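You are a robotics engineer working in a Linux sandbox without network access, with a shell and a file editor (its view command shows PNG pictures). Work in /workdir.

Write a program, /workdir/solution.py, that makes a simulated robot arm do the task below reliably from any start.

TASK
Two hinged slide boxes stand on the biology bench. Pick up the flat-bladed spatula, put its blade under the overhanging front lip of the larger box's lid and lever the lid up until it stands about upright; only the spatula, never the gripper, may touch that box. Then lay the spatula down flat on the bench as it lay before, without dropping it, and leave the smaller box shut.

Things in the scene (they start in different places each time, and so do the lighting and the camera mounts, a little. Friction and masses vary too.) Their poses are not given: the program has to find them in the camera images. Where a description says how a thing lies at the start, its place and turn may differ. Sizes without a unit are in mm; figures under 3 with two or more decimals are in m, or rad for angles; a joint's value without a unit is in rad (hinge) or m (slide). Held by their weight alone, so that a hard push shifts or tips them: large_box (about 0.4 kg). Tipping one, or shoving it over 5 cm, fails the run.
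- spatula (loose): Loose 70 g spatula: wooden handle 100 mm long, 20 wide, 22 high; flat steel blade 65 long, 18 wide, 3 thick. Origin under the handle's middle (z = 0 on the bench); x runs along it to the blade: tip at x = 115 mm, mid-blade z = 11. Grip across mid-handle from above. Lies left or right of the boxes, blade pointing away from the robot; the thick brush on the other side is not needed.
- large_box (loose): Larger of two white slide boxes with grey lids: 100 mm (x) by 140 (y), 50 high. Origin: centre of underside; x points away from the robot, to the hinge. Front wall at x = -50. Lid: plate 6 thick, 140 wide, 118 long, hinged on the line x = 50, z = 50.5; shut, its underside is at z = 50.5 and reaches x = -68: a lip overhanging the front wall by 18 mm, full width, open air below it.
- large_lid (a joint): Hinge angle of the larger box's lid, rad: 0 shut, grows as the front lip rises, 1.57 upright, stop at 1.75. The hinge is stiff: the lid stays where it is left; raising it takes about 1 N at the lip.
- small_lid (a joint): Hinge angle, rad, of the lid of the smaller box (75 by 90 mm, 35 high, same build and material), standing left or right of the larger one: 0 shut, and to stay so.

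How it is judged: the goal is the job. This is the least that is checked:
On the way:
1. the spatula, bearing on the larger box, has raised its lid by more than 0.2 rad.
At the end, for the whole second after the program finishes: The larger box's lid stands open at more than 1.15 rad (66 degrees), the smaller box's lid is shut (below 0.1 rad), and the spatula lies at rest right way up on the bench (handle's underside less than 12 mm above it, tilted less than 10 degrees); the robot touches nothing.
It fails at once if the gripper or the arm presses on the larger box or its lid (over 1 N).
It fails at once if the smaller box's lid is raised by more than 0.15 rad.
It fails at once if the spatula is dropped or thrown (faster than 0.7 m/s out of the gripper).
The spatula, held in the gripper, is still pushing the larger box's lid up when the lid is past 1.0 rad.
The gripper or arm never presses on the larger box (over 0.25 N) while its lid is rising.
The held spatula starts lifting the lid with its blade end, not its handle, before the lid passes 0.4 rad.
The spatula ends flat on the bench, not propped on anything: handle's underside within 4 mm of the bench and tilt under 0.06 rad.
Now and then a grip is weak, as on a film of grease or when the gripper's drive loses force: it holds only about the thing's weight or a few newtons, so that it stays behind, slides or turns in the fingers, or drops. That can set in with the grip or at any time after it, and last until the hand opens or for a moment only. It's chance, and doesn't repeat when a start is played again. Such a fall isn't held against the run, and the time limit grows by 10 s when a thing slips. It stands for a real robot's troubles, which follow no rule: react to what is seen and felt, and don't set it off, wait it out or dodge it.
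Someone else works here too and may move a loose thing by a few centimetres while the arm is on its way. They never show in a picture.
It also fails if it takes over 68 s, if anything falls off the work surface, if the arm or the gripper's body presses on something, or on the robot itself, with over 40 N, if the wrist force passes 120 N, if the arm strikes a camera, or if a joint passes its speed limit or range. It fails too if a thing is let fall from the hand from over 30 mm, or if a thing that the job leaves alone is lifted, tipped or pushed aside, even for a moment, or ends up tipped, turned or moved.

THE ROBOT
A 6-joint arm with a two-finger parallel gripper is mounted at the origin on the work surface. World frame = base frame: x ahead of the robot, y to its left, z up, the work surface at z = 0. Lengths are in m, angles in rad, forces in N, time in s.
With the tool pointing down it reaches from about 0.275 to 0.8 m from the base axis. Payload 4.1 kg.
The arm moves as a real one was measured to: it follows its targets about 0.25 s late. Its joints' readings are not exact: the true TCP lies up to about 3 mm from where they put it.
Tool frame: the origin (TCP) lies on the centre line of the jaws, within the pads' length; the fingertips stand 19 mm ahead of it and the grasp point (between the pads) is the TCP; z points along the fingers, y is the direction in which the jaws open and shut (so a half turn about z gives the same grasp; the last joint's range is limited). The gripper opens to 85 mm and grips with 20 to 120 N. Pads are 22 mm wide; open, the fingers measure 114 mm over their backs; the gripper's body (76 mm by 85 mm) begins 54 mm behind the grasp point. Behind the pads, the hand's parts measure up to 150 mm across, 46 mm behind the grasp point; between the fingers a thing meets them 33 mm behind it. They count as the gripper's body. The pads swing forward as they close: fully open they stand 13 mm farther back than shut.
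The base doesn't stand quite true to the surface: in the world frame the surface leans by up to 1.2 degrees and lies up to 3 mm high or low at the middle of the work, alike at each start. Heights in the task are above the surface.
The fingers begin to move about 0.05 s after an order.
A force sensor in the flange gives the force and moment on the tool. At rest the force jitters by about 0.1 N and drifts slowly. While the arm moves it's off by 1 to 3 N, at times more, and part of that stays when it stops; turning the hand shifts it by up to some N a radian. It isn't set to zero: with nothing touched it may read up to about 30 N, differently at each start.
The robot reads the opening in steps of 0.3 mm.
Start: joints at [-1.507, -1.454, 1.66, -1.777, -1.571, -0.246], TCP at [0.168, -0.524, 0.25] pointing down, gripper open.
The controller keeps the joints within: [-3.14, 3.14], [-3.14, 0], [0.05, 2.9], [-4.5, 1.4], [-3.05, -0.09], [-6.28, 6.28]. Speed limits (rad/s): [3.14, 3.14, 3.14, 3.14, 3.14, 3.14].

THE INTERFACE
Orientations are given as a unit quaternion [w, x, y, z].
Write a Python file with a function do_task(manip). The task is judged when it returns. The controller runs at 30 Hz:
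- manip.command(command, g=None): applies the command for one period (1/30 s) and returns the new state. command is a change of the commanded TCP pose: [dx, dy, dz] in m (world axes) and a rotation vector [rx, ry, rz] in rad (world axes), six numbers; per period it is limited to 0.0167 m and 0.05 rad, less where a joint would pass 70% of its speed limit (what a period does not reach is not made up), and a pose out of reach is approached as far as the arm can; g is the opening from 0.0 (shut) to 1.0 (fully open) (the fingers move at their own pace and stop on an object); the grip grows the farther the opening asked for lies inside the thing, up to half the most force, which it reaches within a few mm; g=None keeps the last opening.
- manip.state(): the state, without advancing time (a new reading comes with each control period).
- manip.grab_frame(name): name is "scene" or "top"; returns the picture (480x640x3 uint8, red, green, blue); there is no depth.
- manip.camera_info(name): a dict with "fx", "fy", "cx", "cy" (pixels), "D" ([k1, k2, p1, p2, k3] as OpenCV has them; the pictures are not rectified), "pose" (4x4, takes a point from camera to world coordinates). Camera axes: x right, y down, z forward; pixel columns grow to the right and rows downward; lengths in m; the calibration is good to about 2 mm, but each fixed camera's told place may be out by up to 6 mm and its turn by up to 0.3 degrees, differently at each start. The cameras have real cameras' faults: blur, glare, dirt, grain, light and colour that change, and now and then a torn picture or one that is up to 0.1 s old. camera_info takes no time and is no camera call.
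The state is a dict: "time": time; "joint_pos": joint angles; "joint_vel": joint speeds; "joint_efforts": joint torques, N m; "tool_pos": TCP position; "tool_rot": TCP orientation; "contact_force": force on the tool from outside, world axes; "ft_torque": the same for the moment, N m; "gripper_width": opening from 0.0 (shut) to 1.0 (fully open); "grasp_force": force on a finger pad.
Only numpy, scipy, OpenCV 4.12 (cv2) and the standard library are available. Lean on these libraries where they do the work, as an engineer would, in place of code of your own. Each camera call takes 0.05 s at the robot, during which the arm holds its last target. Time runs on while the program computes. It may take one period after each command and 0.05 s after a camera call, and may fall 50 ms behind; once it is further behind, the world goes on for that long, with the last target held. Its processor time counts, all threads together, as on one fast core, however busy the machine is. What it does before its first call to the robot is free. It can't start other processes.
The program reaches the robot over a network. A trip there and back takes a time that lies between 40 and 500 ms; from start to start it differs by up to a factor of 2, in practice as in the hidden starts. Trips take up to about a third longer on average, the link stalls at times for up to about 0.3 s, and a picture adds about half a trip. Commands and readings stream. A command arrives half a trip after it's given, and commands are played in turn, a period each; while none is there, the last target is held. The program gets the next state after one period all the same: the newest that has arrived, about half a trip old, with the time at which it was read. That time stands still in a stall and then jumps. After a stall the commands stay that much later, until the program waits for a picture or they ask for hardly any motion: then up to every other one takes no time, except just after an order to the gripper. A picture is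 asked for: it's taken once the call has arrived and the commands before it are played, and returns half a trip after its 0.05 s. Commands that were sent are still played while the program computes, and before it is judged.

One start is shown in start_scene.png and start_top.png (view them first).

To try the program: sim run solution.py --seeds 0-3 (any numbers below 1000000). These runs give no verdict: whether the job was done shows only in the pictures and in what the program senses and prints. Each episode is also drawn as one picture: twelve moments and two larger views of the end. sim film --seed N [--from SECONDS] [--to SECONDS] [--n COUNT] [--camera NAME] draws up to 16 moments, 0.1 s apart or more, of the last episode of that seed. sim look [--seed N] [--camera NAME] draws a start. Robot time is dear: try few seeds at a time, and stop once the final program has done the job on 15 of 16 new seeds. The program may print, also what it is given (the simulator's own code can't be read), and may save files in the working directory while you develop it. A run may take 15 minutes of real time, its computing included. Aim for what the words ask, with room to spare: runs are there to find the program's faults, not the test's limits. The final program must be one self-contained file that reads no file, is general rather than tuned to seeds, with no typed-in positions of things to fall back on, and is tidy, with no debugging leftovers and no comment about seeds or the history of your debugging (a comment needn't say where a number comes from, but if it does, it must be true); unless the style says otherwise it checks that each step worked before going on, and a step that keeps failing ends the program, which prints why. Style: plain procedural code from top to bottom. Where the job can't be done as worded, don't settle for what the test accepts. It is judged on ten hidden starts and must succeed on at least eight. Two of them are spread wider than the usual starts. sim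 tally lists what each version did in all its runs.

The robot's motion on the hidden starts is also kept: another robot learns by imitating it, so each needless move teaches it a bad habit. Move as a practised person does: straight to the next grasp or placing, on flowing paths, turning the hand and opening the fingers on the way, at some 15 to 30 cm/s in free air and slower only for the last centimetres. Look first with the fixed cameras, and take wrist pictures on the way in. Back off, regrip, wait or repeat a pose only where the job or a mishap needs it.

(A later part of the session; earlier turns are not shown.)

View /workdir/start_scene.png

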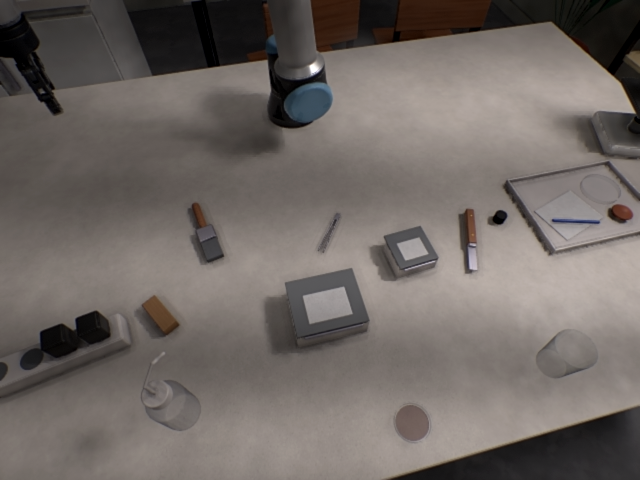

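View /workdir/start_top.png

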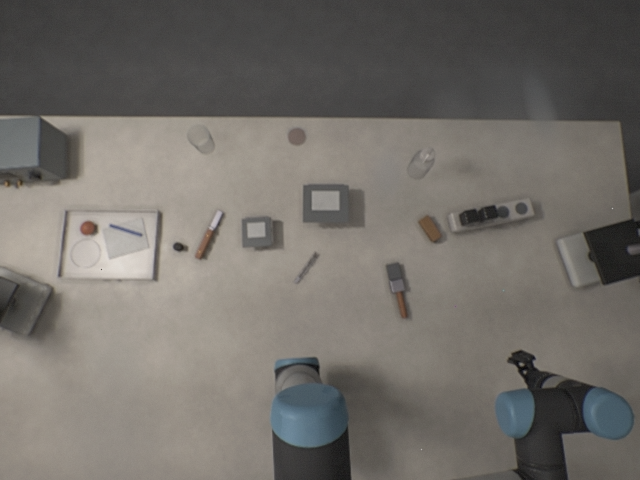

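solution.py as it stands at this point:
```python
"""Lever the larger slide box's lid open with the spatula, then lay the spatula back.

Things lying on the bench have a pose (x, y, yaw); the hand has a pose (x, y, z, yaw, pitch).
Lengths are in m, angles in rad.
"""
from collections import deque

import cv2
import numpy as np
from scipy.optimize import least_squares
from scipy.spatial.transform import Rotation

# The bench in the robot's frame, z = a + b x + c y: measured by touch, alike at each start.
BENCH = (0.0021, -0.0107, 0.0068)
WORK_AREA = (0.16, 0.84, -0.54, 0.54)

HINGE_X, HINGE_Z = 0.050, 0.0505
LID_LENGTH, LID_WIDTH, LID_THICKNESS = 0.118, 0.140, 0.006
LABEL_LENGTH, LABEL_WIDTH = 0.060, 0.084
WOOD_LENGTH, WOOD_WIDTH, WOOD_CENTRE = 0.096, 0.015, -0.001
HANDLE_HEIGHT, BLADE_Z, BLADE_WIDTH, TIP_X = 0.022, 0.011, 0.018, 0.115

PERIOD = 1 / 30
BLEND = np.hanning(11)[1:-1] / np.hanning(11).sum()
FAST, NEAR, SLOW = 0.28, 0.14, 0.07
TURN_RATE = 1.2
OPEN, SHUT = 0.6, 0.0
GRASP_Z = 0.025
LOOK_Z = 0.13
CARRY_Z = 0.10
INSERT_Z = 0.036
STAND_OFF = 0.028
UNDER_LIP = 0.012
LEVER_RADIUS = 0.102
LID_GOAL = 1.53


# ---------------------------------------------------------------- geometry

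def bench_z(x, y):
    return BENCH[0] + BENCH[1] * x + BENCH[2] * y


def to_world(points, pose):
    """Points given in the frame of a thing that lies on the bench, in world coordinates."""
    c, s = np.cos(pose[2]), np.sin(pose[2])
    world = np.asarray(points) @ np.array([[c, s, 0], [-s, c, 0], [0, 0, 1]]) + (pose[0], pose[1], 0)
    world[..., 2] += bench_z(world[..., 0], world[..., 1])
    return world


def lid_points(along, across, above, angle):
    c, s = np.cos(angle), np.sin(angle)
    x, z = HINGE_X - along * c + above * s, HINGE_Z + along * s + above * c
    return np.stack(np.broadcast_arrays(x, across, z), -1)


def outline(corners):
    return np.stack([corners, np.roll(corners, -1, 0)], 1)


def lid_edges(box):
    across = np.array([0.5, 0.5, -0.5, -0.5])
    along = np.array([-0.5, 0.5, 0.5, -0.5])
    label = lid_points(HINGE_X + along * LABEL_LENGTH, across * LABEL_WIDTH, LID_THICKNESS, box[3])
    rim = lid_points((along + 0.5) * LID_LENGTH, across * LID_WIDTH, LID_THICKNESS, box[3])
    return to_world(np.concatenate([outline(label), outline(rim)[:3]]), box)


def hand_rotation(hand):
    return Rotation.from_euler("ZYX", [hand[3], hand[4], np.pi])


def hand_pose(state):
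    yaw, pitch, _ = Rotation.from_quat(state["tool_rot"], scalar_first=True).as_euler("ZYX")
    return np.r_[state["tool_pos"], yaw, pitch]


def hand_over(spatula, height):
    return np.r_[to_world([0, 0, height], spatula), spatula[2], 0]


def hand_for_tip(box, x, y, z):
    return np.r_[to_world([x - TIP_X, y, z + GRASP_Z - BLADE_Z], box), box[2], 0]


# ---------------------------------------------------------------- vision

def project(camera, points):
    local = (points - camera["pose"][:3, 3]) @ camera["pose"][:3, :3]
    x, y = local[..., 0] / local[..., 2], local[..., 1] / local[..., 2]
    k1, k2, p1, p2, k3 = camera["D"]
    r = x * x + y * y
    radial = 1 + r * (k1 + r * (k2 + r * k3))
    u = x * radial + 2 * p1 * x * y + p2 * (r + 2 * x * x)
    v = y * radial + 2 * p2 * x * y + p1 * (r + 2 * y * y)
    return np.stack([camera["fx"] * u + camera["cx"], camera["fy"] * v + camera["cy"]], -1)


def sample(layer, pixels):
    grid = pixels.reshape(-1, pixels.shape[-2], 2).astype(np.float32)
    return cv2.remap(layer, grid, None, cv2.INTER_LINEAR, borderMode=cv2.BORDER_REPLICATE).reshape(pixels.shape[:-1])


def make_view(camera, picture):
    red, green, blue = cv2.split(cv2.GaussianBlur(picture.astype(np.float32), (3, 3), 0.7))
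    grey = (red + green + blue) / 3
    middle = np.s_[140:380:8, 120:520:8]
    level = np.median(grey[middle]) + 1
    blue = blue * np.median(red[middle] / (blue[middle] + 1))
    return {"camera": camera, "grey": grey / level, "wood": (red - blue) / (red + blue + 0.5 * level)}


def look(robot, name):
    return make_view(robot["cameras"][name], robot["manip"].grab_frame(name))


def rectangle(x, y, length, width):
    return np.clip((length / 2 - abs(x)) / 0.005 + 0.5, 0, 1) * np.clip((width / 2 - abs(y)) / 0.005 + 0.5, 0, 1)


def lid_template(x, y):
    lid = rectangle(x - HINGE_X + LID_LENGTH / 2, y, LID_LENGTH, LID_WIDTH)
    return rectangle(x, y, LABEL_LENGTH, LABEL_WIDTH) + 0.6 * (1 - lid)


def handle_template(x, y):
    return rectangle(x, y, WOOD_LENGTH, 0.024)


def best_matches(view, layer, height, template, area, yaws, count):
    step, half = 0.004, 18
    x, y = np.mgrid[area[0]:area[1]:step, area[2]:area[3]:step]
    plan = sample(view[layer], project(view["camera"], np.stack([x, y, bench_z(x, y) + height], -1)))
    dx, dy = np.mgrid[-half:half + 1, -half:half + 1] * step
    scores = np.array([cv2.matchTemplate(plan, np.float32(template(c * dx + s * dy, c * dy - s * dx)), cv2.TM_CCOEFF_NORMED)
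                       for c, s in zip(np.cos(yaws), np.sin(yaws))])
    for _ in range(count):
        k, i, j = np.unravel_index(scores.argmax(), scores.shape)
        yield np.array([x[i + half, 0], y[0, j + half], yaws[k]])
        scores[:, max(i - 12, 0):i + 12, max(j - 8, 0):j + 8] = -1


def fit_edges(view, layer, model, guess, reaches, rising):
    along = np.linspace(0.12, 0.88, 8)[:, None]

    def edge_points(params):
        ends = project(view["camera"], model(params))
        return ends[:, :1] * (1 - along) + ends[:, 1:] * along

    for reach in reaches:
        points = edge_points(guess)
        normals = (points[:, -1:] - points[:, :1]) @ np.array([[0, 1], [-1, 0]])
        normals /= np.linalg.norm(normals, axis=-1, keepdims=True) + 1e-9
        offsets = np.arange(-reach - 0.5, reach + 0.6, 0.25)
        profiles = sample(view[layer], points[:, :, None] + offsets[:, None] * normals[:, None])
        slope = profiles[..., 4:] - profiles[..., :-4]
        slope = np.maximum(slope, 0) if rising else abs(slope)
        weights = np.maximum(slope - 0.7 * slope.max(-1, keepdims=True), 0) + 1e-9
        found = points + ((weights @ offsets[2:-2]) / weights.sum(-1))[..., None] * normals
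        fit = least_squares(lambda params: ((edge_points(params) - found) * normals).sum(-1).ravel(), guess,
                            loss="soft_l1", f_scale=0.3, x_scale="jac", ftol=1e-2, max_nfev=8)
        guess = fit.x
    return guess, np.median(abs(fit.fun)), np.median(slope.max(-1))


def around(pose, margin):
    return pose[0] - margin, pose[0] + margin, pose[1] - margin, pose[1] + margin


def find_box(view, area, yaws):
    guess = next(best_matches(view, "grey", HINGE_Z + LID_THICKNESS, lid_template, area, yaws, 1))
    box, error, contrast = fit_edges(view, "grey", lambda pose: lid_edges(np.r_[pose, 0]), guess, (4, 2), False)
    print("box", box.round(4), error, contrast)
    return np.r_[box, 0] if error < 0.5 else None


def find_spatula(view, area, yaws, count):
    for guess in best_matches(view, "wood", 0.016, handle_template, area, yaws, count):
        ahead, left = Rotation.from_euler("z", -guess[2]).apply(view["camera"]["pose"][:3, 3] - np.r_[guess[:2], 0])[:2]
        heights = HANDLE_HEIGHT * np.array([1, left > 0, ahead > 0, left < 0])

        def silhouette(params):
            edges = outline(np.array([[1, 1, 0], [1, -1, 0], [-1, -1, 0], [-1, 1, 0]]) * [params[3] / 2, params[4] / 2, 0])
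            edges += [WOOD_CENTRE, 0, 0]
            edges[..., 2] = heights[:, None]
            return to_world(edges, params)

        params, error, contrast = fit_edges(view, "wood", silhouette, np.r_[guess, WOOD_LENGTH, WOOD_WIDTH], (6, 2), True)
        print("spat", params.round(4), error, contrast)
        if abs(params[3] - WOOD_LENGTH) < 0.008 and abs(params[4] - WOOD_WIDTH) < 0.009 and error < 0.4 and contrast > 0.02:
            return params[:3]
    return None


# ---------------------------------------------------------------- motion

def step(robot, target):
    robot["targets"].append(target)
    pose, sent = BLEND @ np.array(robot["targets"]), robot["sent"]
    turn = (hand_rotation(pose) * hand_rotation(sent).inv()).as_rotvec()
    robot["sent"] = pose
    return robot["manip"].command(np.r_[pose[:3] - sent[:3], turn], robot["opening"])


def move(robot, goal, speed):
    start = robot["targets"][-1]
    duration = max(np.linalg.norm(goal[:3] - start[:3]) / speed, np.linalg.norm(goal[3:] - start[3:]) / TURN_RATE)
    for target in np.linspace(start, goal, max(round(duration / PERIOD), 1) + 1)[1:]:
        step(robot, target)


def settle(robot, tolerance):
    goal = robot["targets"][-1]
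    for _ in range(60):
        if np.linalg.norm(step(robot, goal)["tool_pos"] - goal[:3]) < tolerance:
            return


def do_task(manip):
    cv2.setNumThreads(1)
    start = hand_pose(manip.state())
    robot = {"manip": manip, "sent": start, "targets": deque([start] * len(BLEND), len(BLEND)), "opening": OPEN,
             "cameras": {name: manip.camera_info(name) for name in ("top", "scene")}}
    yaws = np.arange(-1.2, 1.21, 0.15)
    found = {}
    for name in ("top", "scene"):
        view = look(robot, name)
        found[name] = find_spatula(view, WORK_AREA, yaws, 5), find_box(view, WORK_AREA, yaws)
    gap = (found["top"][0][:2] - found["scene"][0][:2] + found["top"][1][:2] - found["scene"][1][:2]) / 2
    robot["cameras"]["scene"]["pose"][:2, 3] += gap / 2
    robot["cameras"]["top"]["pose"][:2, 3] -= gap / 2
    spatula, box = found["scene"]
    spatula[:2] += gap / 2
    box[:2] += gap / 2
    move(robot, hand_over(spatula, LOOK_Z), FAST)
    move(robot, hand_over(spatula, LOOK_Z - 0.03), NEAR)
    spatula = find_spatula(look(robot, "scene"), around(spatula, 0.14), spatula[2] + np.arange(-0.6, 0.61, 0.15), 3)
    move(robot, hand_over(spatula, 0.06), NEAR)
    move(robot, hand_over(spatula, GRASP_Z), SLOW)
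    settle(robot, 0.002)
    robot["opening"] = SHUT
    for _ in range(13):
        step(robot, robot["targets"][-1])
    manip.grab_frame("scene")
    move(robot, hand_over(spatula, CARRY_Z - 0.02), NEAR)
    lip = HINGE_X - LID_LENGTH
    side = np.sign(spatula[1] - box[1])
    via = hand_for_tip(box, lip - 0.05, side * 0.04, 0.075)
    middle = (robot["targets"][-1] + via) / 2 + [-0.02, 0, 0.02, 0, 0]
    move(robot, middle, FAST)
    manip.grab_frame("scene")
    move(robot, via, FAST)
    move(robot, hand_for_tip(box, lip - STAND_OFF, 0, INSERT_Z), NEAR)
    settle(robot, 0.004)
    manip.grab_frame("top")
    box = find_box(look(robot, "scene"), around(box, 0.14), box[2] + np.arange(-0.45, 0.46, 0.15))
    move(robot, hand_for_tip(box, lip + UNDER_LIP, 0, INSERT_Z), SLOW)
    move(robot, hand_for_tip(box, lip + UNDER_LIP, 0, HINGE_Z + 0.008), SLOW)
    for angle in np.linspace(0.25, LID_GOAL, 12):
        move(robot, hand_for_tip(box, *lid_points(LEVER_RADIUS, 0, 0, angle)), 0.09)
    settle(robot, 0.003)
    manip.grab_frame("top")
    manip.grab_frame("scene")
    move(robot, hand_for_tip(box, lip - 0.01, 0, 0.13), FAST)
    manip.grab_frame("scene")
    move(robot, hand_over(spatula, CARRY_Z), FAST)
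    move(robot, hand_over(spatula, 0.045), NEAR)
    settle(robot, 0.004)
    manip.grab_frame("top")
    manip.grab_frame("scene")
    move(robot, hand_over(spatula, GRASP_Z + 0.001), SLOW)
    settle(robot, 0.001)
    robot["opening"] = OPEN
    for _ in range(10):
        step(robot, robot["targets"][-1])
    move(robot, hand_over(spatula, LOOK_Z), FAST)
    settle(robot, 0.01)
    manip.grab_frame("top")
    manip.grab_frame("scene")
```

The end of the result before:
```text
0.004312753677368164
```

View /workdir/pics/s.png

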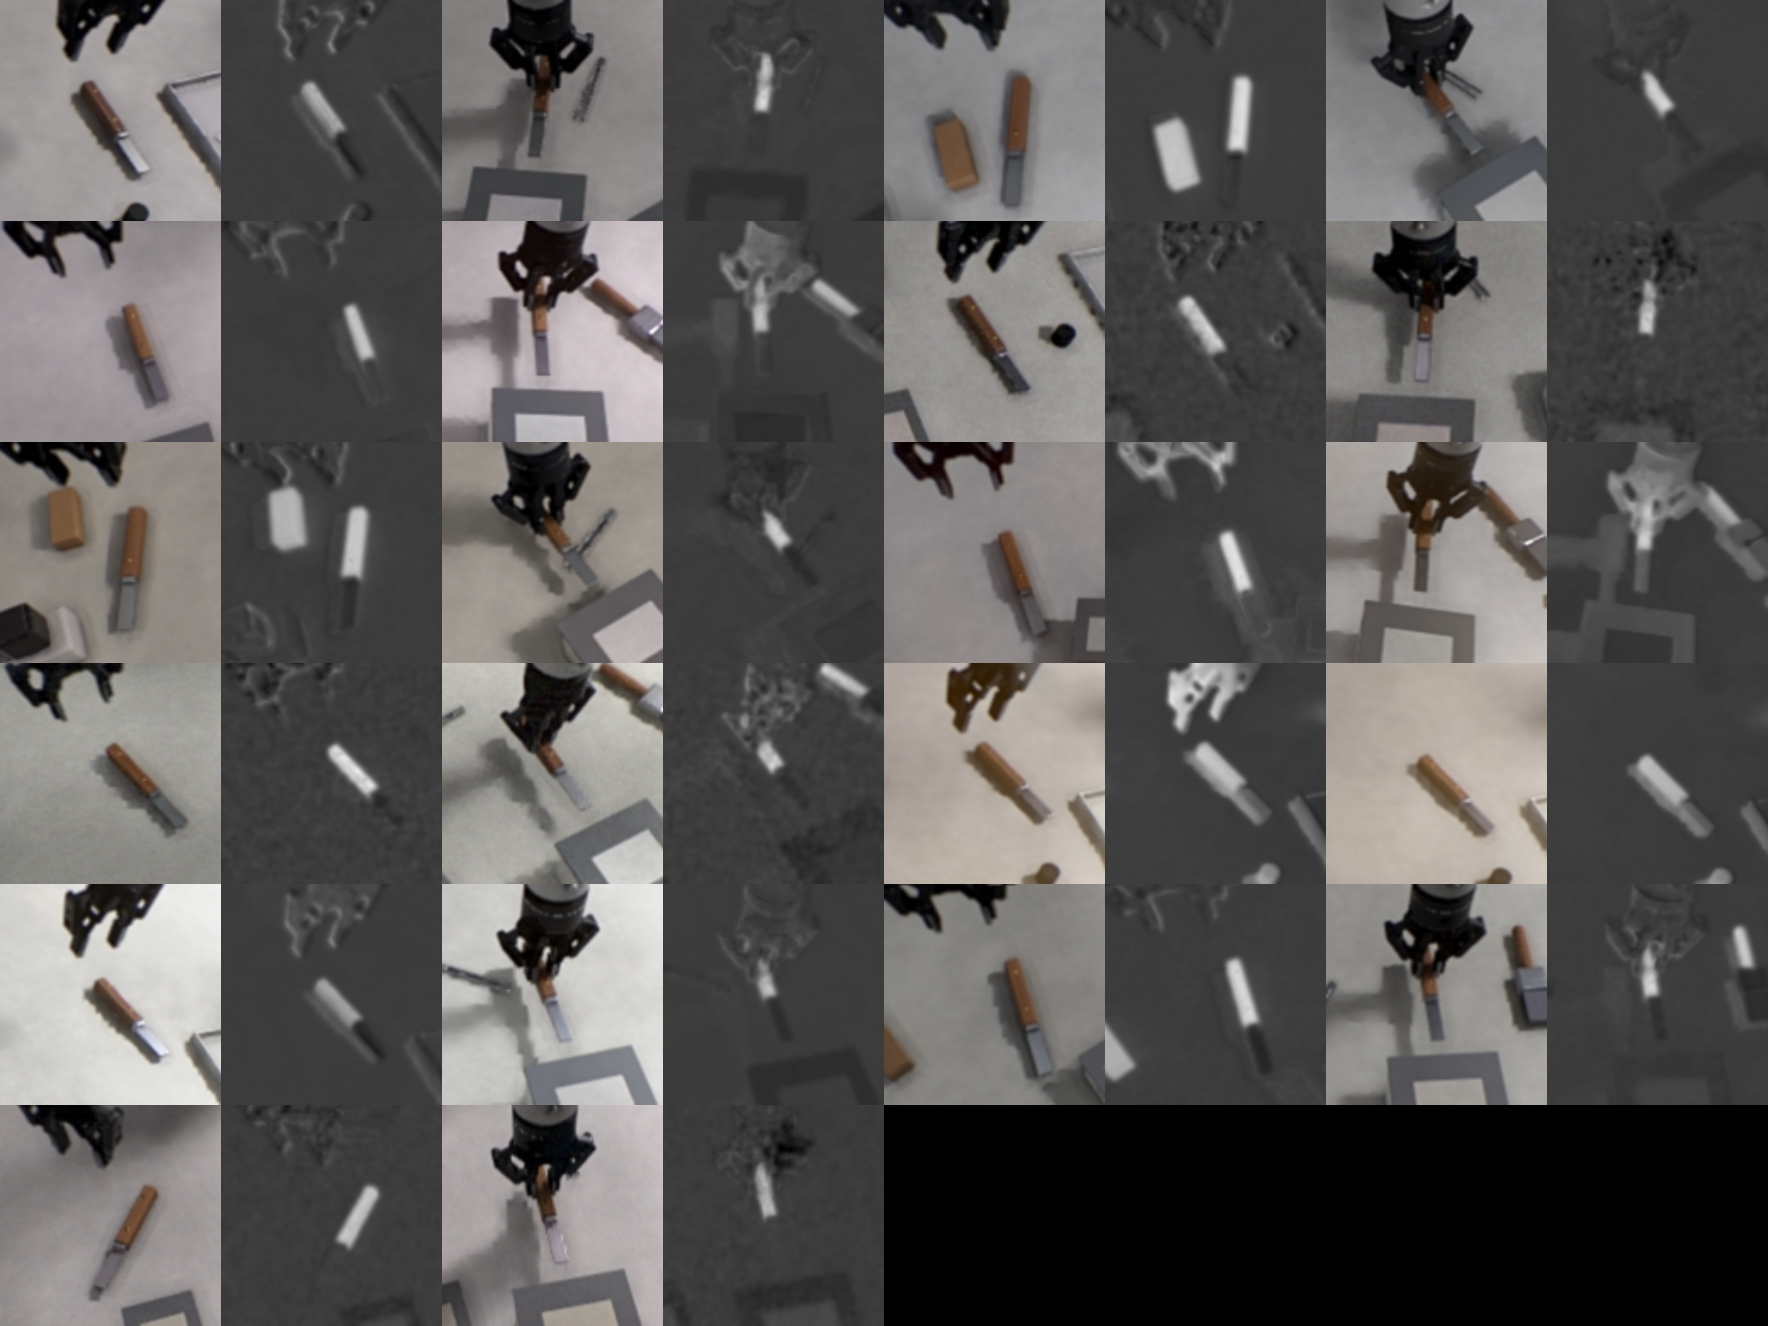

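```bash
cd /workdir; cp solution.py v1.py; cat > solution.py <<'E'
"""Lever the larger slide box's lid open with the spatula, then lay the spatula back.

Poses are arrays, in m and rad:
    spatula (x, y, yaw)    box (x, y, yaw, lid angle)    hand (x, y, z, yaw), pointing down
"""
from collections import deque

import cv2
import numpy as np
from scipy.optimize import least_squares
from scipy.spatial.transform import Rotation

# The bench in the robot's frame, z = a + b x + c y: measured by touch, alike at each start.
BENCH = (0.0021, -0.0107, 0.0068)
WORK_AREA = (0.14, 0.84, -0.56, 0.56)     # x and y range that the cameras search

# The larger box, in its own frame. The label is centred over the box.
HINGE_X, HINGE_Z = 0.050, 0.0505
LID_LENGTH, LID_WIDTH, LID_THICKNESS = 0.118, 0.140, 0.006
LIP_X = HINGE_X - LID_LENGTH
LABEL_LENGTH, LABEL_WIDTH = 0.060, 0.084

# The spatula, in its own frame. WOOD_* is the handle's wood as the cameras see it.
HANDLE_LENGTH, HANDLE_HEIGHT = 0.100, 0.022
BLADE_Z, BLADE_WIDTH, TIP_X = 0.011, 0.018, 0.115
WOOD_LENGTH, WOOD_WIDTH, WOOD_CENTRE = 0.096, 0.015, -0.001

# Motion.
PERIOD = 1 / 30
BLEND = np.hanning(11)[1:-1] / np.hanning(11).sum()   # rounds corners and speed changes
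FAST, NEAR, LEVER, SLOW = 0.28, 0.16, 0.10, 0.07      # m/s
TURN_RATE = 1.2                                       # rad/s
BUMP_FORCE = 15.0                                     # a sudden force this large stops a move

# Gripper, as a share of its 85 mm.
OPEN, SHUT = 0.60, 0.0
EMPTY_WIDTH, ON_SIDE_WIDTH, WIDEST_GRIP = 0.15, 0.232, 0.30
FIRM_FORCE = 25.0

# Heights of the hand over the bench.
GRASP_Z = 0.025                           # keeps the fingertips 6 mm clear
LOOK_Z, CARRY_Z, CLEAR_Z = 0.115, 0.095, 0.15

# The blade tip's way, in the box's frame.
STAND_OFF, UNDER_LIP, INSERT_Z = 0.026, 0.012, 0.036
LEVER_RADIUS = 0.102
LID_GOAL, LID_UPRIGHT = 1.55, 1.30

SLIP_LIMIT = 0.005                        # shift of the held handle that counts as a slip
ATTEMPTS, LAST_START = 5, 54.0            # no new attempt begins after LAST_START seconds


# ---------------------------------------------------------------- geometry

def bench_z(x, y):
    return BENCH[0] + BENCH[1] * x + BENCH[2] * y


def turned(points, yaw):
    c, s = np.cos(yaw), np.sin(yaw)
    return np.asarray(points) @ np.array([[c, s, 0], [-s, c, 0], [0, 0, 1]])


def to_world(points, pose):
    """Points in the frame of a thing that lies on the bench, in world coordinates."""
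    world = turned(points, pose[2]) + (pose[0], pose[1], 0)
    world[..., 2] += bench_z(world[..., 0], world[..., 1])
    return world


def to_local(point, pose):
    """A world point in the frame of a thing that lies on the bench."""
    return turned(point - np.array([pose[0], pose[1], bench_z(point[0], point[1])]), -pose[2])


def outline(corners):
    """The edges (n, 2, 3) of a closed polygon."""
    return np.stack([corners, np.roll(corners, -1, 0)], 1)


def flat_outline(x_back, x_front, width, z):
    """A level rectangle's edges, in the order front, right, back, left."""
    return outline(np.array([[x_front, width / 2, z], [x_front, -width / 2, z],
                             [x_back, -width / 2, z], [x_back, width / 2, z]]))


def swung(points, angle):
    """Points of the shut lid, carried round the hinge to the given lid angle."""
    c, s = np.cos(angle), np.sin(angle)
    hinge = np.array([HINGE_X, 0, HINGE_Z])
    return (points - hinge) @ np.array([[c, 0, -s], [0, 1, 0], [s, 0, c]]) + hinge


def lid_edges(angle):
    """The label's edges, then the lid's two sides and its lip, in the box's frame."""
    top = HINGE_Z + LID_THICKNESS
    label = flat_outline(-LABEL_LENGTH / 2, LABEL_LENGTH / 2, LABEL_WIDTH, top + 0.0005)
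    return swung(np.concatenate([label, flat_outline(LIP_X, HINGE_X, LID_WIDTH, top)[1:]]), angle)


def wood_edges(eye, x_back, x_front, width):
    """The silhouette of the handle's wood for a camera at `eye` in the spatula's frame."""
    edges = flat_outline(x_back, x_front, width, 0)
    edges[..., 2] = HANDLE_HEIGHT * np.array([[1], [eye[1] > 0], [eye[0] > 0], [eye[1] < 0]])
    return edges


def hand_pose(state):
    x_axis = Rotation.from_quat(state["tool_rot"], scalar_first=True).apply([1, 0, 0])
    return np.r_[state["tool_pos"], np.arctan2(x_axis[1], x_axis[0])]


def hand_over(spatula, height, ahead=0.0):
    """The hand above the middle of a lying spatula's handle."""
    return np.r_[to_world([ahead, 0, height], spatula), spatula[2]]


def hand_for_tip(box, x, y, z):
    """The hand that holds the blade square to the box with its tip at (x, y, z) of the box's frame."""
    return np.r_[to_world([x - TIP_X, y, z + GRASP_Z - BLADE_Z], box), box[2]]


def tip_in_box(hand, box):
    """Where the held blade's tip is in the box's frame."""
    return to_local(hand[:3] + turned([TIP_X, 0, BLADE_Z - GRASP_Z], hand[3]), box)


def gateway(box, spatula, height):
    """The hand's waypoint between a spatula's place and the box: it leads the blade round the lid's corner."""
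    side = np.clip(tip_in_box(hand_over(spatula, GRASP_Z), box)[1] / 2, -0.09, 0.09)
    return hand_for_tip(box, LIP_X - 0.045, side, height + BLADE_Z - GRASP_Z)


# ---------------------------------------------------------------- vision

def project(camera, points):
    local = (points - camera["pose"][:3, 3]) @ camera["pose"][:3, :3]
    x, y = local[..., 0] / local[..., 2], local[..., 1] / local[..., 2]
    k1, k2, p1, p2, k3 = camera["D"]
    r = x * x + y * y
    radial = 1 + r * (k1 + r * (k2 + r * k3))
    u = x * radial + 2 * p1 * x * y + p2 * (r + 2 * x * x)
    v = y * radial + 2 * p2 * x * y + p1 * (r + 2 * y * y)
    return np.stack([camera["fx"] * u + camera["cx"], camera["fy"] * v + camera["cy"]], -1)


def sample(layer, pixels):
    grid = pixels.reshape(-1, pixels.shape[-2], 2).astype(np.float32)
    values = cv2.remap(layer, grid, None, cv2.INTER_LINEAR, borderMode=cv2.BORDER_REPLICATE)
    return values.reshape(pixels.shape[:-1])


def make_view(camera, picture):
    """Split a picture into brightness and wood colour, both freed of exposure and colour cast."""
    smooth = cv2.GaussianBlur(picture.astype(np.float32), (3, 3), 0.7)
    grey = cv2.transform(smooth, np.full((1, 3), 1 / 3))
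    red = cv2.transform(smooth, np.array([WEIGHTS]))
    some_grey, some_red = grey[::4, ::4].ravel(), red[::4, ::4].ravel()
    level = np.median(some_grey) + 1
    # Most of the picture is colourless, so the median redness at each brightness is the cast.
    bins = some_grey // 12
    used = np.flatnonzero(np.bincount(bins.astype(int)) > 30)
    cast = np.interp(np.arange(256), used * 12 + 6, [np.median(some_red[bins == b]) for b in used])
    red -= cv2.LUT(grey.astype(np.uint8), cast.astype(np.float32))
    return {"camera": camera, "grey": grey / level, "wood": red / (grey + 0.4 * level)}


def look(robot, name="scene"):
    return make_view(robot["cameras"][name], robot["manip"].grab_frame(name))


def around(pose, margin):
    return pose[0] - margin, pose[0] + margin, pose[1] - margin, pose[1] + margin


def rectangle(x, y, length, width):
    """1 inside a centred rectangle, 0 outside, with a soft edge."""
    return np.clip((length / 2 - abs(x)) / 0.005 + 0.5, 0, 1) * np.clip((width / 2 - abs(y)) / 0.005 + 0.5, 0, 1)


def lid_template(x, y):
    lid = rectangle(x - HINGE_X + LID_LENGTH / 2, y, LID_LENGTH, LID_WIDTH)
    return rectangle(x, y, LABEL_LENGTH, LABEL_WIDTH) + 0.6 * (1 - lid)


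def handle_template(x, y):
    return rectangle(x, y, WOOD_LENGTH, 0.024)


def best_matches(view, layer, height, template, area, yaws, count):
    """Yield the poses at which a template best matches the picture's plan view at a given height."""
    cell, half = 0.004, 18
    x, y = np.mgrid[area[0]:area[1]:cell, area[2]:area[3]:cell]
    plan = sample(view[layer], project(view["camera"], np.stack([x, y, bench_z(x, y) + height], -1)))
    dx, dy = np.mgrid[-half:half + 1, -half:half + 1] * cell
    patches = [np.float32(template(c * dx + s * dy, c * dy - s * dx)) for c, s in zip(np.cos(yaws), np.sin(yaws))]
    # Weighting by the local contrast keeps faint streaks from outranking real things.
    spread = np.sqrt(np.maximum(cv2.blur(plan ** 2, dx.shape) - cv2.blur(plan, dx.shape) ** 2, 0))
    weight = np.minimum(spread[half:-half, half:-half] / 0.015, 1)
    scores = np.array([cv2.matchTemplate(plan, patch, cv2.TM_CCOEFF_NORMED) * weight for patch in patches])
    for _ in range(count):
        k, i, j = np.unravel_index(scores.argmax(), scores.shape)
        yield np.array([x[i + half, 0], y[0, j + half], yaws[k]])
        scores[:, max(i - 10, 0):i + 10, max(j - 10, 0):j + 10] = -1


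def edge_points(view, edges):
    """Pixels spread along world edges (..., 2, 3), and the edges' normals in the picture."""
    ends = project(view["camera"], edges)
    start, run = ends[..., :1, :], ends[..., 1:, :] - ends[..., :1, :]
    normals = run[..., ::-1] * (-1, 1) / (np.linalg.norm(run, axis=-1, keepdims=True) + 1e-9)
    return start + run * np.linspace(0.1, 0.9, 8)[:, None], normals


def edge_strength(view, edges):
    """How clearly each of the given world edges shows in the picture."""
    points, normals = edge_points(view, edges)
    across = sample(view["grey"], points + 1.5 * normals) - sample(view["grey"], points - 1.5 * normals)
    return np.sqrt(abs(across)).mean(-1)


def fit_edges(view, layer, model, params, reaches):
    """Fit the edges model(params) to the picture, searching `reaches` pixels to each side in turn.

    Returns the parameters, the median misfit in pixels and the median edge contrast.
    """
    for reach in reaches:
        points, normals = edge_points(view, model(params))
        offsets = np.arange(-reach - 0.5, reach + 0.6, 0.25)
        profiles = sample(view[layer], points[:, :, None] + offsets[:, None] * normals[:, None])
        slope = profiles[..., 4:] - profiles[..., :-4]
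        slope = np.maximum(slope, 0) if layer == "wood" else abs(slope)
        weights = np.maximum(slope - 0.7 * slope.max(-1, keepdims=True), 0) + 1e-9
        found = points + (weights @ offsets[2:-2] / weights.sum(-1))[..., None] * normals
        fit = least_squares(lambda p: ((edge_points(view, model(p))[0] - found) * normals).sum(-1).ravel(),
                            params, loss="soft_l1", f_scale=0.3, x_scale="jac", ftol=1e-2, max_nfev=10)
        params = fit.x
    return params, np.median(abs(fit.fun)), np.median(slope.max(-1))


def find_box(view, area, yaws):
    """The pose of the larger box with its lid shut, or None."""
    for guess in best_matches(view, "grey", HINGE_Z + LID_THICKNESS, lid_template, area, yaws, 2):
        pose, misfit, contrast = fit_edges(view, "grey", lambda p: to_world(lid_edges(0), p), guess, (4, 2))
        if misfit < 0.6 and contrast > 0.06:
            return np.r_[pose, 0]
    return None


def find_lid(view, box):
    """The box's pose and lid angle, allowing for the levering having shifted the box a little."""
    angles, shifts = np.arange(0, 1.76, 0.025), np.arange(-0.012, 0.03, 0.003)
    edges = np.array([lid_edges(angle) for angle in angles]) + np.outer(shifts, [1, 0, 0])[:, None, None, None]
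    scores = edge_strength(view, to_world(edges, box)).mean(-1) - abs(shifts)[:, None]
    i, j = np.unravel_index(scores.argmax(), scores.shape)
    return np.r_[to_world([shifts[i], 0, 0], box)[:2], box[2], angles[j]]


def find_spatula(view, area, yaws):
    """The pose of the lying spatula, told from other wooden things by its handle's size, or None."""
    for guess in best_matches(view, "wood", 0.016, handle_template, area, yaws, 4):
        eye = to_local(view["camera"]["pose"][:3, 3], guess)

        def model(p):
            return to_world(wood_edges(eye, WOOD_CENTRE - p[3] / 2, WOOD_CENTRE + p[3] / 2, p[4]), p)

        fit, misfit, contrast = fit_edges(view, "wood", model, np.r_[guess, WOOD_LENGTH, WOOD_WIDTH], (6, 2))
        if abs(fit[3] - WOOD_LENGTH) < 0.008 and abs(fit[4] - WOOD_WIDTH) < 0.011 and misfit < 0.4 and contrast > 0.015:
            return fit[:3]
    return None


def facing_blade(view, spatula):
    """The spatula's pose, turned end for end if its blade shows clearly at the other end."""
    blade = flat_outline(HANDLE_LENGTH / 2, TIP_X, BLADE_WIDTH, BLADE_Z)[[0, 1, 3]]
    other = spatula - (0, 0, np.copysign(np.pi, spatula[2]))
    this_end, other_end = (edge_strength(view, to_world(blade, pose)).mean() for pose in (spatula, other))
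    return other if other_end > 1.5 * this_end else spatula


def handle_offset(view, hand):
    """How far ahead and to the left of its proper place the held handle's front end appears, or None."""
    origin = hand[:3] - (0, 0, GRASP_Z)
    eye = turned(view["camera"]["pose"][:3, 3] - origin, -hand[3])
    edges = wood_edges(eye, 0.022, WOOD_CENTRE + WOOD_LENGTH / 2, WOOD_WIDTH)[[0, 1, 3]]
    offset, misfit, contrast = fit_edges(view, "wood", lambda p: origin + turned(edges + (*p, 0), hand[3]),
                                         np.zeros(2), (8, 6, 3))
    return offset if misfit < 1.5 and contrast > 0.015 else None


def survey(robot):
    """Find the spatula and the box, and shift the two cameras' told places to meet halfway."""
    yaws = np.arange(-1.2, 1.21, 0.15)
    seen = {}
    for name in ("top", "scene") * 3:
        if name not in seen:
            view = look(robot, name)
            spatula, box = find_spatula(view, WORK_AREA, yaws), find_box(view, WORK_AREA, yaws)
            if spatula is not None and box is not None:
                seen[name] = spatula, box
    if not seen:
        return None, None
    spatula, box = seen.get("scene") or seen["top"]
    if len(seen) == 2:
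        gaps = np.array([seen["top"][0][:2] - spatula[:2], seen["top"][1][:2] - box[:2]])
        if abs(gaps).max() < 0.025:
            shift = gaps.mean(0) / 2
            robot["cameras"]["top"]["pose"][:2, 3] -= shift
            robot["cameras"]["scene"]["pose"][:2, 3] += shift
            spatula[:2] += shift
            box[:2] += shift
    return spatula, box


def relocate(robot, find, pose, view):
    """Find a thing again near its known pose. A change of place must show in two pictures running."""
    area, yaws = around(pose, 0.14), pose[2] + np.arange(-0.6, 0.61, 0.15)
    for _ in range(3):
        found = find(view, area, yaws)
        if found is not None:
            if np.linalg.norm(found[:2] - pose[:2]) < 0.004:
                return found
            pose = found
        view = look(robot)
    return find(view, area, yaws)


def search_spatula(robot, view, expected):
    """Find the spatula after it has left the hand: where it is expected, or else anywhere."""
    spatula = find_spatula(view, around(expected, 0.10), expected[2] + np.arange(-0.3, 0.31, 0.15))
    for name in ("scene", "top", "scene"):
        if spatula is None:
            view = look(robot, name)
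            spatula = find_spatula(view, WORK_AREA, expected[2] + np.arange(-1.5, 1.51, 0.15))
    return None if spatula is None else facing_blade(view, spatula)


# ---------------------------------------------------------------- motion

def step(robot, target):
    """Command one period toward a hand pose, blended with the last few targets."""
    robot["targets"].append(target)
    pose = BLEND @ np.array(robot["targets"])
    change, robot["sent"] = pose - robot["sent"], pose
    return robot["manip"].command(np.r_[change[:3], 0, 0, change[3]], robot["opening"])


def dwell(robot, seconds):
    for _ in range(round(seconds / PERIOD)):
        step(robot, robot["targets"][-1])


def settle(robot, tolerance):
    """Let the lagging arm come within `tolerance` of its target; True if it does."""
    goal = robot["targets"][-1]
    return any(np.linalg.norm(step(robot, goal)["tool_pos"] - goal[:3]) < tolerance for _ in range(45))


def halt(robot):
    """Take back the motion that is still on its way to the arm."""
    robot["targets"].extend([hand_pose(robot["manip"].state())] * len(BLEND))
    here = robot["targets"][-1]
    while np.linalg.norm(here - robot["sent"]) > 1e-6:
        change = np.clip(here - robot["sent"], -0.007, 0.007)
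        robot["sent"] = robot["sent"] + change
        robot["manip"].command(np.r_[change[:3], 0, 0, change[3]], robot["opening"])


def holding(state):
    return EMPTY_WIDTH < state["gripper_width"] < WIDEST_GRIP


def gripping(state):
    return holding(state) and state["grasp_force"] > FIRM_FORCE


def follow(robot, legs, condition=None):
    """Move through (hand pose, speed) legs without stopping. Halt and return False on a bump or a failed condition."""
    usual_force = np.array(robot["manip"].state()["contact_force"])
    for goal, speed in legs:
        start = robot["targets"][-1]
        duration = max(np.linalg.norm(goal[:3] - start[:3]) / speed, abs(goal[3] - start[3]) / TURN_RATE)
        for target in np.linspace(start, goal, max(round(duration / PERIOD), 1) + 1)[1:]:
            state = step(robot, target)
            surprise = state["contact_force"] - usual_force
            usual_force += 0.03 * surprise
            bumped = np.linalg.norm(surprise) > BUMP_FORCE
            if bumped or (condition and not condition(state)):
                print("Stopped a move:", "the hand met something." if bumped else "the grip gave way.")
                halt(robot)
                return False
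    return True


def hand_height(robot):
    x, y, z, _ = robot["targets"][-1]
    return z - bench_z(x, y)


def raised(robot, height):
    """The hand's present target, lifted to at least `height` over the bench."""
    return robot["targets"][-1] + (0, 0, max(height - hand_height(robot), 0), 0)


# ---------------------------------------------------------------- the steps of the job

def still_seated(robot, view):
    """Whether the spatula sits in the fingers as it was gripped. A doubt is checked again at rest."""
    for retry in (False, True, True):
        if retry:
            settle(robot, 0.001)
            view = look(robot)
        state = robot["manip"].state()
        offset = handle_offset(view, hand_pose(state))
        if gripping(state) and offset is not None and (abs(offset - robot["seat"]) < SLIP_LIMIT).all():
            return True
    print("The spatula has slipped in the fingers.")
    return False


def release(robot):
    robot["opening"] = OPEN
    dwell(robot, 0.25)


def grip_spatula(robot, spatula):
    """Come down on the handle, looking again on the way, and grip it. Returns where it lay, or None."""
    if not follow(robot, [(hand_over(spatula, LOOK_Z, -0.02), FAST), (hand_over(spatula, 0.075, -0.01), NEAR)]):
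        return None
    spatula = relocate(robot, find_spatula, spatula, look(robot))
    if spatula is None:
        print("The spatula is not where it was.")
        return None
    if not (follow(robot, [(hand_over(spatula, 0.062), NEAR), (hand_over(spatula, GRASP_Z), SLOW)])
            and settle(robot, 0.004)):
        return None
    robot["opening"] = SHUT
    dwell(robot, 0.3)
    robot["seat"] = handle_offset(look(robot), robot["sent"])
    for _ in range(15):
        if gripping(step(robot, robot["targets"][-1])) and robot["seat"] is not None:
            return spatula
    print("The fingers did not get a firm grip on the handle.")
    release(robot)
    return None


def lift_spatula(robot, spatula, box):
    """Lift the spatula off toward the box, drawing it back if its blade lies there. True if it comes along."""
    tip = tip_in_box(robot["targets"][-1], box)
    at_box = tip[0] > LIP_X - 0.02 and abs(tip[1]) < LID_WIDTH / 2 + 0.02
    above = hand_over(spatula, CARRY_Z - 0.015, -0.045 if at_box else -0.01)
    onward = gateway(box, spatula, CARRY_Z) - above
    onward *= min(0.025 / np.linalg.norm(onward[:3]), 1)
    return follow(robot, [(above, NEAR), (above + onward, NEAR)], gripping) and still_seated(robot, look(robot))


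def lever_lid(robot, spatula, box):
    """Put the blade under the lip and swing the lid up. Returns the box's pose and whether all went smoothly."""
    # A lid that is already part open is met a little below where it stands.
    arc_start = np.array([HINGE_X - LEVER_RADIUS, 0, HINGE_Z])
    first_angle = max(box[3] - 0.2, 0.2)
    entry = swung(arc_start, first_angle) if box[3] > 0.4 else np.array([LIP_X + UNDER_LIP, 0, INSERT_Z])
    if not follow(robot, [(gateway(box, spatula, CARRY_Z), FAST),
                          (hand_for_tip(box, LIP_X - STAND_OFF, 0, entry[2]), NEAR)], gripping):
        return box, False
    settle(robot, 0.008)
    view = look(robot)
    if not still_seated(robot, view):
        return box, False
    found = relocate(robot, find_box, box, view) if box[3] < 0.1 else find_lid(view, box)
    if found is None:
        print("The larger box is not to be seen where it was.")
        return find_lid(view, box), False

    way = [(found, (LIP_X - 0.01, 0, entry[2]), LEVER), (found, entry, SLOW)]
    if entry[2] < HINGE_Z:
        way.append((found, (entry[0], 0, HINGE_Z + 0.008), SLOW))
    way += [(found, swung(arc_start, angle), LEVER) for angle in np.linspace(first_angle, LID_GOAL, 10)]
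    smooth = follow(robot, [(hand_for_tip(pose, *tip), speed) for pose, tip, speed in way], gripping)
    settle(robot, 0.004)
    view = look(robot)
    return find_lid(view, found), smooth and still_seated(robot, view)


def back_out(robot, box):
    """The leg, if one is needed, that draws the blade straight back from under or beside the lid."""
    x, y, z = tip_in_box(robot["targets"][-1], box)
    if x < LIP_X - 0.015 or abs(y) > LID_WIDTH / 2:
        return []
    return [(robot["targets"][-1] + np.r_[turned([LIP_X - 0.02 - x, 0, 0], box[2]), 0], FAST)]


def lay_down(robot, home, box, seated):
    """Lay the spatula down at `home` and let go.

    A spatula that has slipped may hang blade down. It is carried higher and lowered on an arc
    about the place of its tip, so that the bench turns it level in the fingers.
    """
    if not follow(robot, back_out(robot, box), holding):
        return
    legs = []
    height = hand_height(robot)
    if np.linalg.norm(robot["targets"][-1][:2] - home[:2]) > 0.05:
        height = CARRY_Z if seated else CLEAR_Z
        if not seated:
            legs.append((raised(robot, height), NEAR))
        if abs(tip_in_box(robot["targets"][-1], box)[1]) < LID_WIDTH / 2:
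            legs.append((gateway(box, home, max(height, hand_height(robot) - 0.02)), FAST))
        legs.append((hand_over(home, height), FAST))
    if seated:
        legs.append((hand_over(home, GRASP_Z + 0.025), NEAR))
    if not follow(robot, legs, holding):
        return

    # A light grip lets the handle give way in the fingers when it meets the bench.
    robot["opening"] = robot["manip"].state()["gripper_width"]
    droops = [0] if seated else np.linspace(np.arcsin(np.clip((height - GRASP_Z) / TIP_X, 0, 0.85)), 0, 6)
    arc = [hand_over(home, GRASP_Z + 0.0005 + TIP_X * np.sin(droop), TIP_X * (1 - np.cos(droop))) for droop in droops]
    if follow(robot, [(pose, SLOW) for pose in arc], holding):
        settle(robot, 0.0015)
    if hand_height(robot) < GRASP_Z + 0.02:
        release(robot)


def withdraw(robot, box):
    """Open the empty hand and take it up and back, out of the scene camera's way."""
    robot["opening"] = OPEN
    follow(robot, back_out(robot, box) if hand_height(robot) > LOOK_Z else [])
    up = raised(robot, LOOK_Z)
    follow(robot, [(raised(robot, 0.06), NEAR), (up + np.r_[turned([-0.025, 0, 0], up[3]), 0], FAST)])
    settle(robot, 0.012)


def within_grasp(spatula, box):
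    """Whether the hand can take the handle without touching the larger box."""
    x, y, _ = to_local(np.r_[spatula[:2], 0], box)
    return x < LIP_X - 0.025 or abs(y) > LID_WIDTH / 2 + 0.045


def do_task(manip):
    cv2.setNumThreads(1)
    start = hand_pose(manip.state())
    robot = {"manip": manip, "cameras": {name: manip.camera_info(name) for name in ("top", "scene")},
             "sent": start, "targets": deque([start] * len(BLEND), len(BLEND)), "opening": OPEN, "seat": None}

    spatula, box = survey(robot)
    if spatula is None:
        print("Giving up: the cameras do not show both the spatula and the larger box.")
        return

    home, on_side = None, False
    for _ in range(ATTEMPTS):
        gripped = grip_spatula(robot, spatula)
        if gripped is not None:
            spatula = gripped
            home = spatula if home is None else home
            on_side = manip.state()["gripper_width"] > ON_SIDE_WIDTH
            seated = lift_spatula(robot, spatula, box)
            if seated and box[3] < LID_UPRIGHT:
                box, seated = lever_lid(robot, spatula, box)
            for _ in range(3):
                if robot["opening"] != OPEN and holding(manip.state()):
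                    lay_down(robot, home, box, seated)
                    seated = False
            if robot["opening"] != OPEN and holding(manip.state()):
                print("Giving up: something keeps the spatula from reaching the bench.")
                return
            spatula = robot["targets"][-1][[0, 1, 3]]

        withdraw(robot, box)
        view = look(robot)
        box = find_lid(view, box)
        spatula = search_spatula(robot, view, spatula)
        if spatula is None:
            print("Giving up: the spatula is nowhere to be seen lying flat.")
            return
        at_home = home is not None and np.linalg.norm(spatula[:2] - home[:2]) < 0.03 and abs(spatula[2] - home[2]) < 0.3
        if box[3] >= LID_UPRIGHT and at_home:
            print(f"The lid stands at {box[3]:.2f} rad and the spatula is back in its place"
                  + (", but it rolled onto its side when it fell." if on_side else "."))
            return
        if not within_grasp(spatula, box):
            print("Giving up: the spatula lies too close to the box to be gripped without touching the box.")
            return
        if manip.state()["time"] > LAST_START:
            break
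    print(f"Giving up after repeated mishaps: the lid stands at {box[3]:.2f} rad.")
E
cat > t4.py <<'E'
import solution as S
from solution import *
import pickle,glob,time
np.set_printoptions(precision=1,suppress=True,linewidth=200)
fe=S.fit_edges; last=[]
def spy(*a):
    r=fe(*a); last.append(r); return r
S.fit_edges=spy
D=[pickle.load(open(f,"rb")) for f in sorted(glob.glob("d/*.pkl"))]; R=[pickle.load(open(f,"rb")) for f in sorted(glob.glob("rec/*.pkl"))]
ims=[(d[n+"_info"],p) for d in D for n in("top","scene") for p in d[n][:2]]+[(d["info"]["scene"],d["pics"][k][1]) for d in R for k in(2,-1)]
for W in [(1,-.75,-.25),(1,-1,0),(1,-1.25,.25),(1,-1.5,.5)]:
    S.WEIGHTS=W; o=[];miss=[]
    for i,(c,p) in enumerate(ims):
        r=find_spatula(make_view(c,p),WORK_AREA,np.arange(-1.2,1.21,.15))
        if r is None: miss.append(i)
        else: o.append([*last[-1][0][3:]*1e3,last[-1][1]*100,last[-1][2]*1000])
    o=np.array(o);print(W,miss,o.min(0),o.mean(0),o.max(0))
E
python3 t4.py
```

```text
(1, -0.75, -0.25) [50, 51, 70, 71] [90.9  5.4  3.4 24. ] [96.  15.   8.2 68.8] [98.9 20.1 21.1 95.1]
(1, -1, 0) [28, 30, 31, 50, 51, 70, 71] [92.7 10.8  3.5 28.3] [96.4 15.7  8.9 61.2] [99.3 20.7 28.  84.5]
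(1, -1.25, 0.25) [30, 31, 50, 51, 70, 71] [91.6 10.2  4.6 24.6] [96.8 15.9  9.8 51.8] [100.   20.5  22.1  70. ]
(1, -1.5, 0.5) [30, 31, 50, 51, 70, 71] [90.2  7.3  5.4 20. ] [97.1 16.  11.2 42.8] [99.9 20.7 27.5 58.5]
```

```bash
cd /workdir; cat >> t4.py <<'E'
np.set_printoptions(precision=3)
S.WEIGHTS=(1,-1,0);t=[]
for i in (28,30,50,70):
    last.clear(); v=make_view(*ims[i]); find_spatula(v,WORK_AREA,np.arange(-1.2,1.21,.15)); print(i,*last,sep="\n  ")
    t.append(np.hstack([ims[i][1][...,::-1],cv2.cvtColor(np.uint8(np.clip(v["wood"]*600+60,0,255)),cv2.COLOR_GRAY2BGR)]))
cv2.imwrite("pics/s.png",np.vstack(t[1:3]))
E
python3 t4.py | tail -22
```

View /workdir/pics/s.png

```text
(1, -1.25, 0.25) [30, 31, 50, 51, 70, 71] [91.6 10.2  4.6 24.6] [96.8 15.9  9.8 51.8] [100.   20.5  22.1  70. ]
(1, -1.5, 0.5) [30, 31, 50, 51, 70, 71] [90.2  7.3  5.4 20. ] [97.1 16.  11.2 42.8] [99.9 20.7 27.5 58.5]
28
  (array([ 0.415, -0.247, -0.382,  0.079,  0.012]), np.float64(0.06336301662156921), np.float32(0.054507896))
  (array([0.342, 0.348, 0.269, 0.099, 0.034]), np.float64(0.12546802434133036), np.float32(0.033997983))
  (array([ 0.583, -0.378,  0.6  ,  0.081,  0.033]), np.float64(0.07666070654104007), np.float32(0.039805993))
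  (array([ 0.384,  0.032, -1.293,  0.115,  0.017]), np.float64(0.25741262181265223), np.float32(0.0121143805))
30
  (array([ 0.586, -0.368,  0.6  ,  0.09 ,  0.031]), np.float64(0.10595430048874827), np.float32(0.047292408))
  (array([ 0.418, -0.243, -0.385,  0.077,  0.01 ]), np.float64(0.07994229165325284), np.float32(0.06517355))
  (array([ 0.393,  0.03 , -1.294,  0.113,  0.006]), np.float64(0.1094027470864349), np.float32(0.024767086))
  (array([0.585, 0.46 , 0.024, 0.11 , 0.007]), np.float64(0.21634815256786763), np.float32(0.030974826))
50
  (array([ 0.33 ,  0.377,  0.211,  0.095, -0.002]), np.float64(0.02016144238165131), np.float32(0.052714676))
  (array([ 0.398, -0.278, -0.345,  0.078,  0.008]), np.float64(0.0956953633977524), np.float32(0.057822578))
  (array([ 0.608, -0.374,  0.423,  0.081,  0.031]), np.float64(0.10981857591250793), np.float32(0.05398039))
  (array([ 0.289,  0.368,  0.238,  0.113, -0.003]), np.float64(0.10147004193190662), np.float32(0.0003052503))
70
  (array([ 0.586, -0.368,  0.599,  0.09 ,  0.032]), np.float64(0.07135540353234207), np.float32(0.0470097))
  (array([ 0.418, -0.243, -0.385,  0.077,  0.011]), np.float64(0.11506307472404323), np.float32(0.067491174))
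  (array([0.586, 0.46 , 0.029, 0.107, 0.007]), np.float64(0.2315653278657872), np.float32(0.02965671))
  (array([0.336, 0.37 , 0.293, 0.098, 0.034]), np.float64(0.2624399833058993), np.float32(0.048158452))
```

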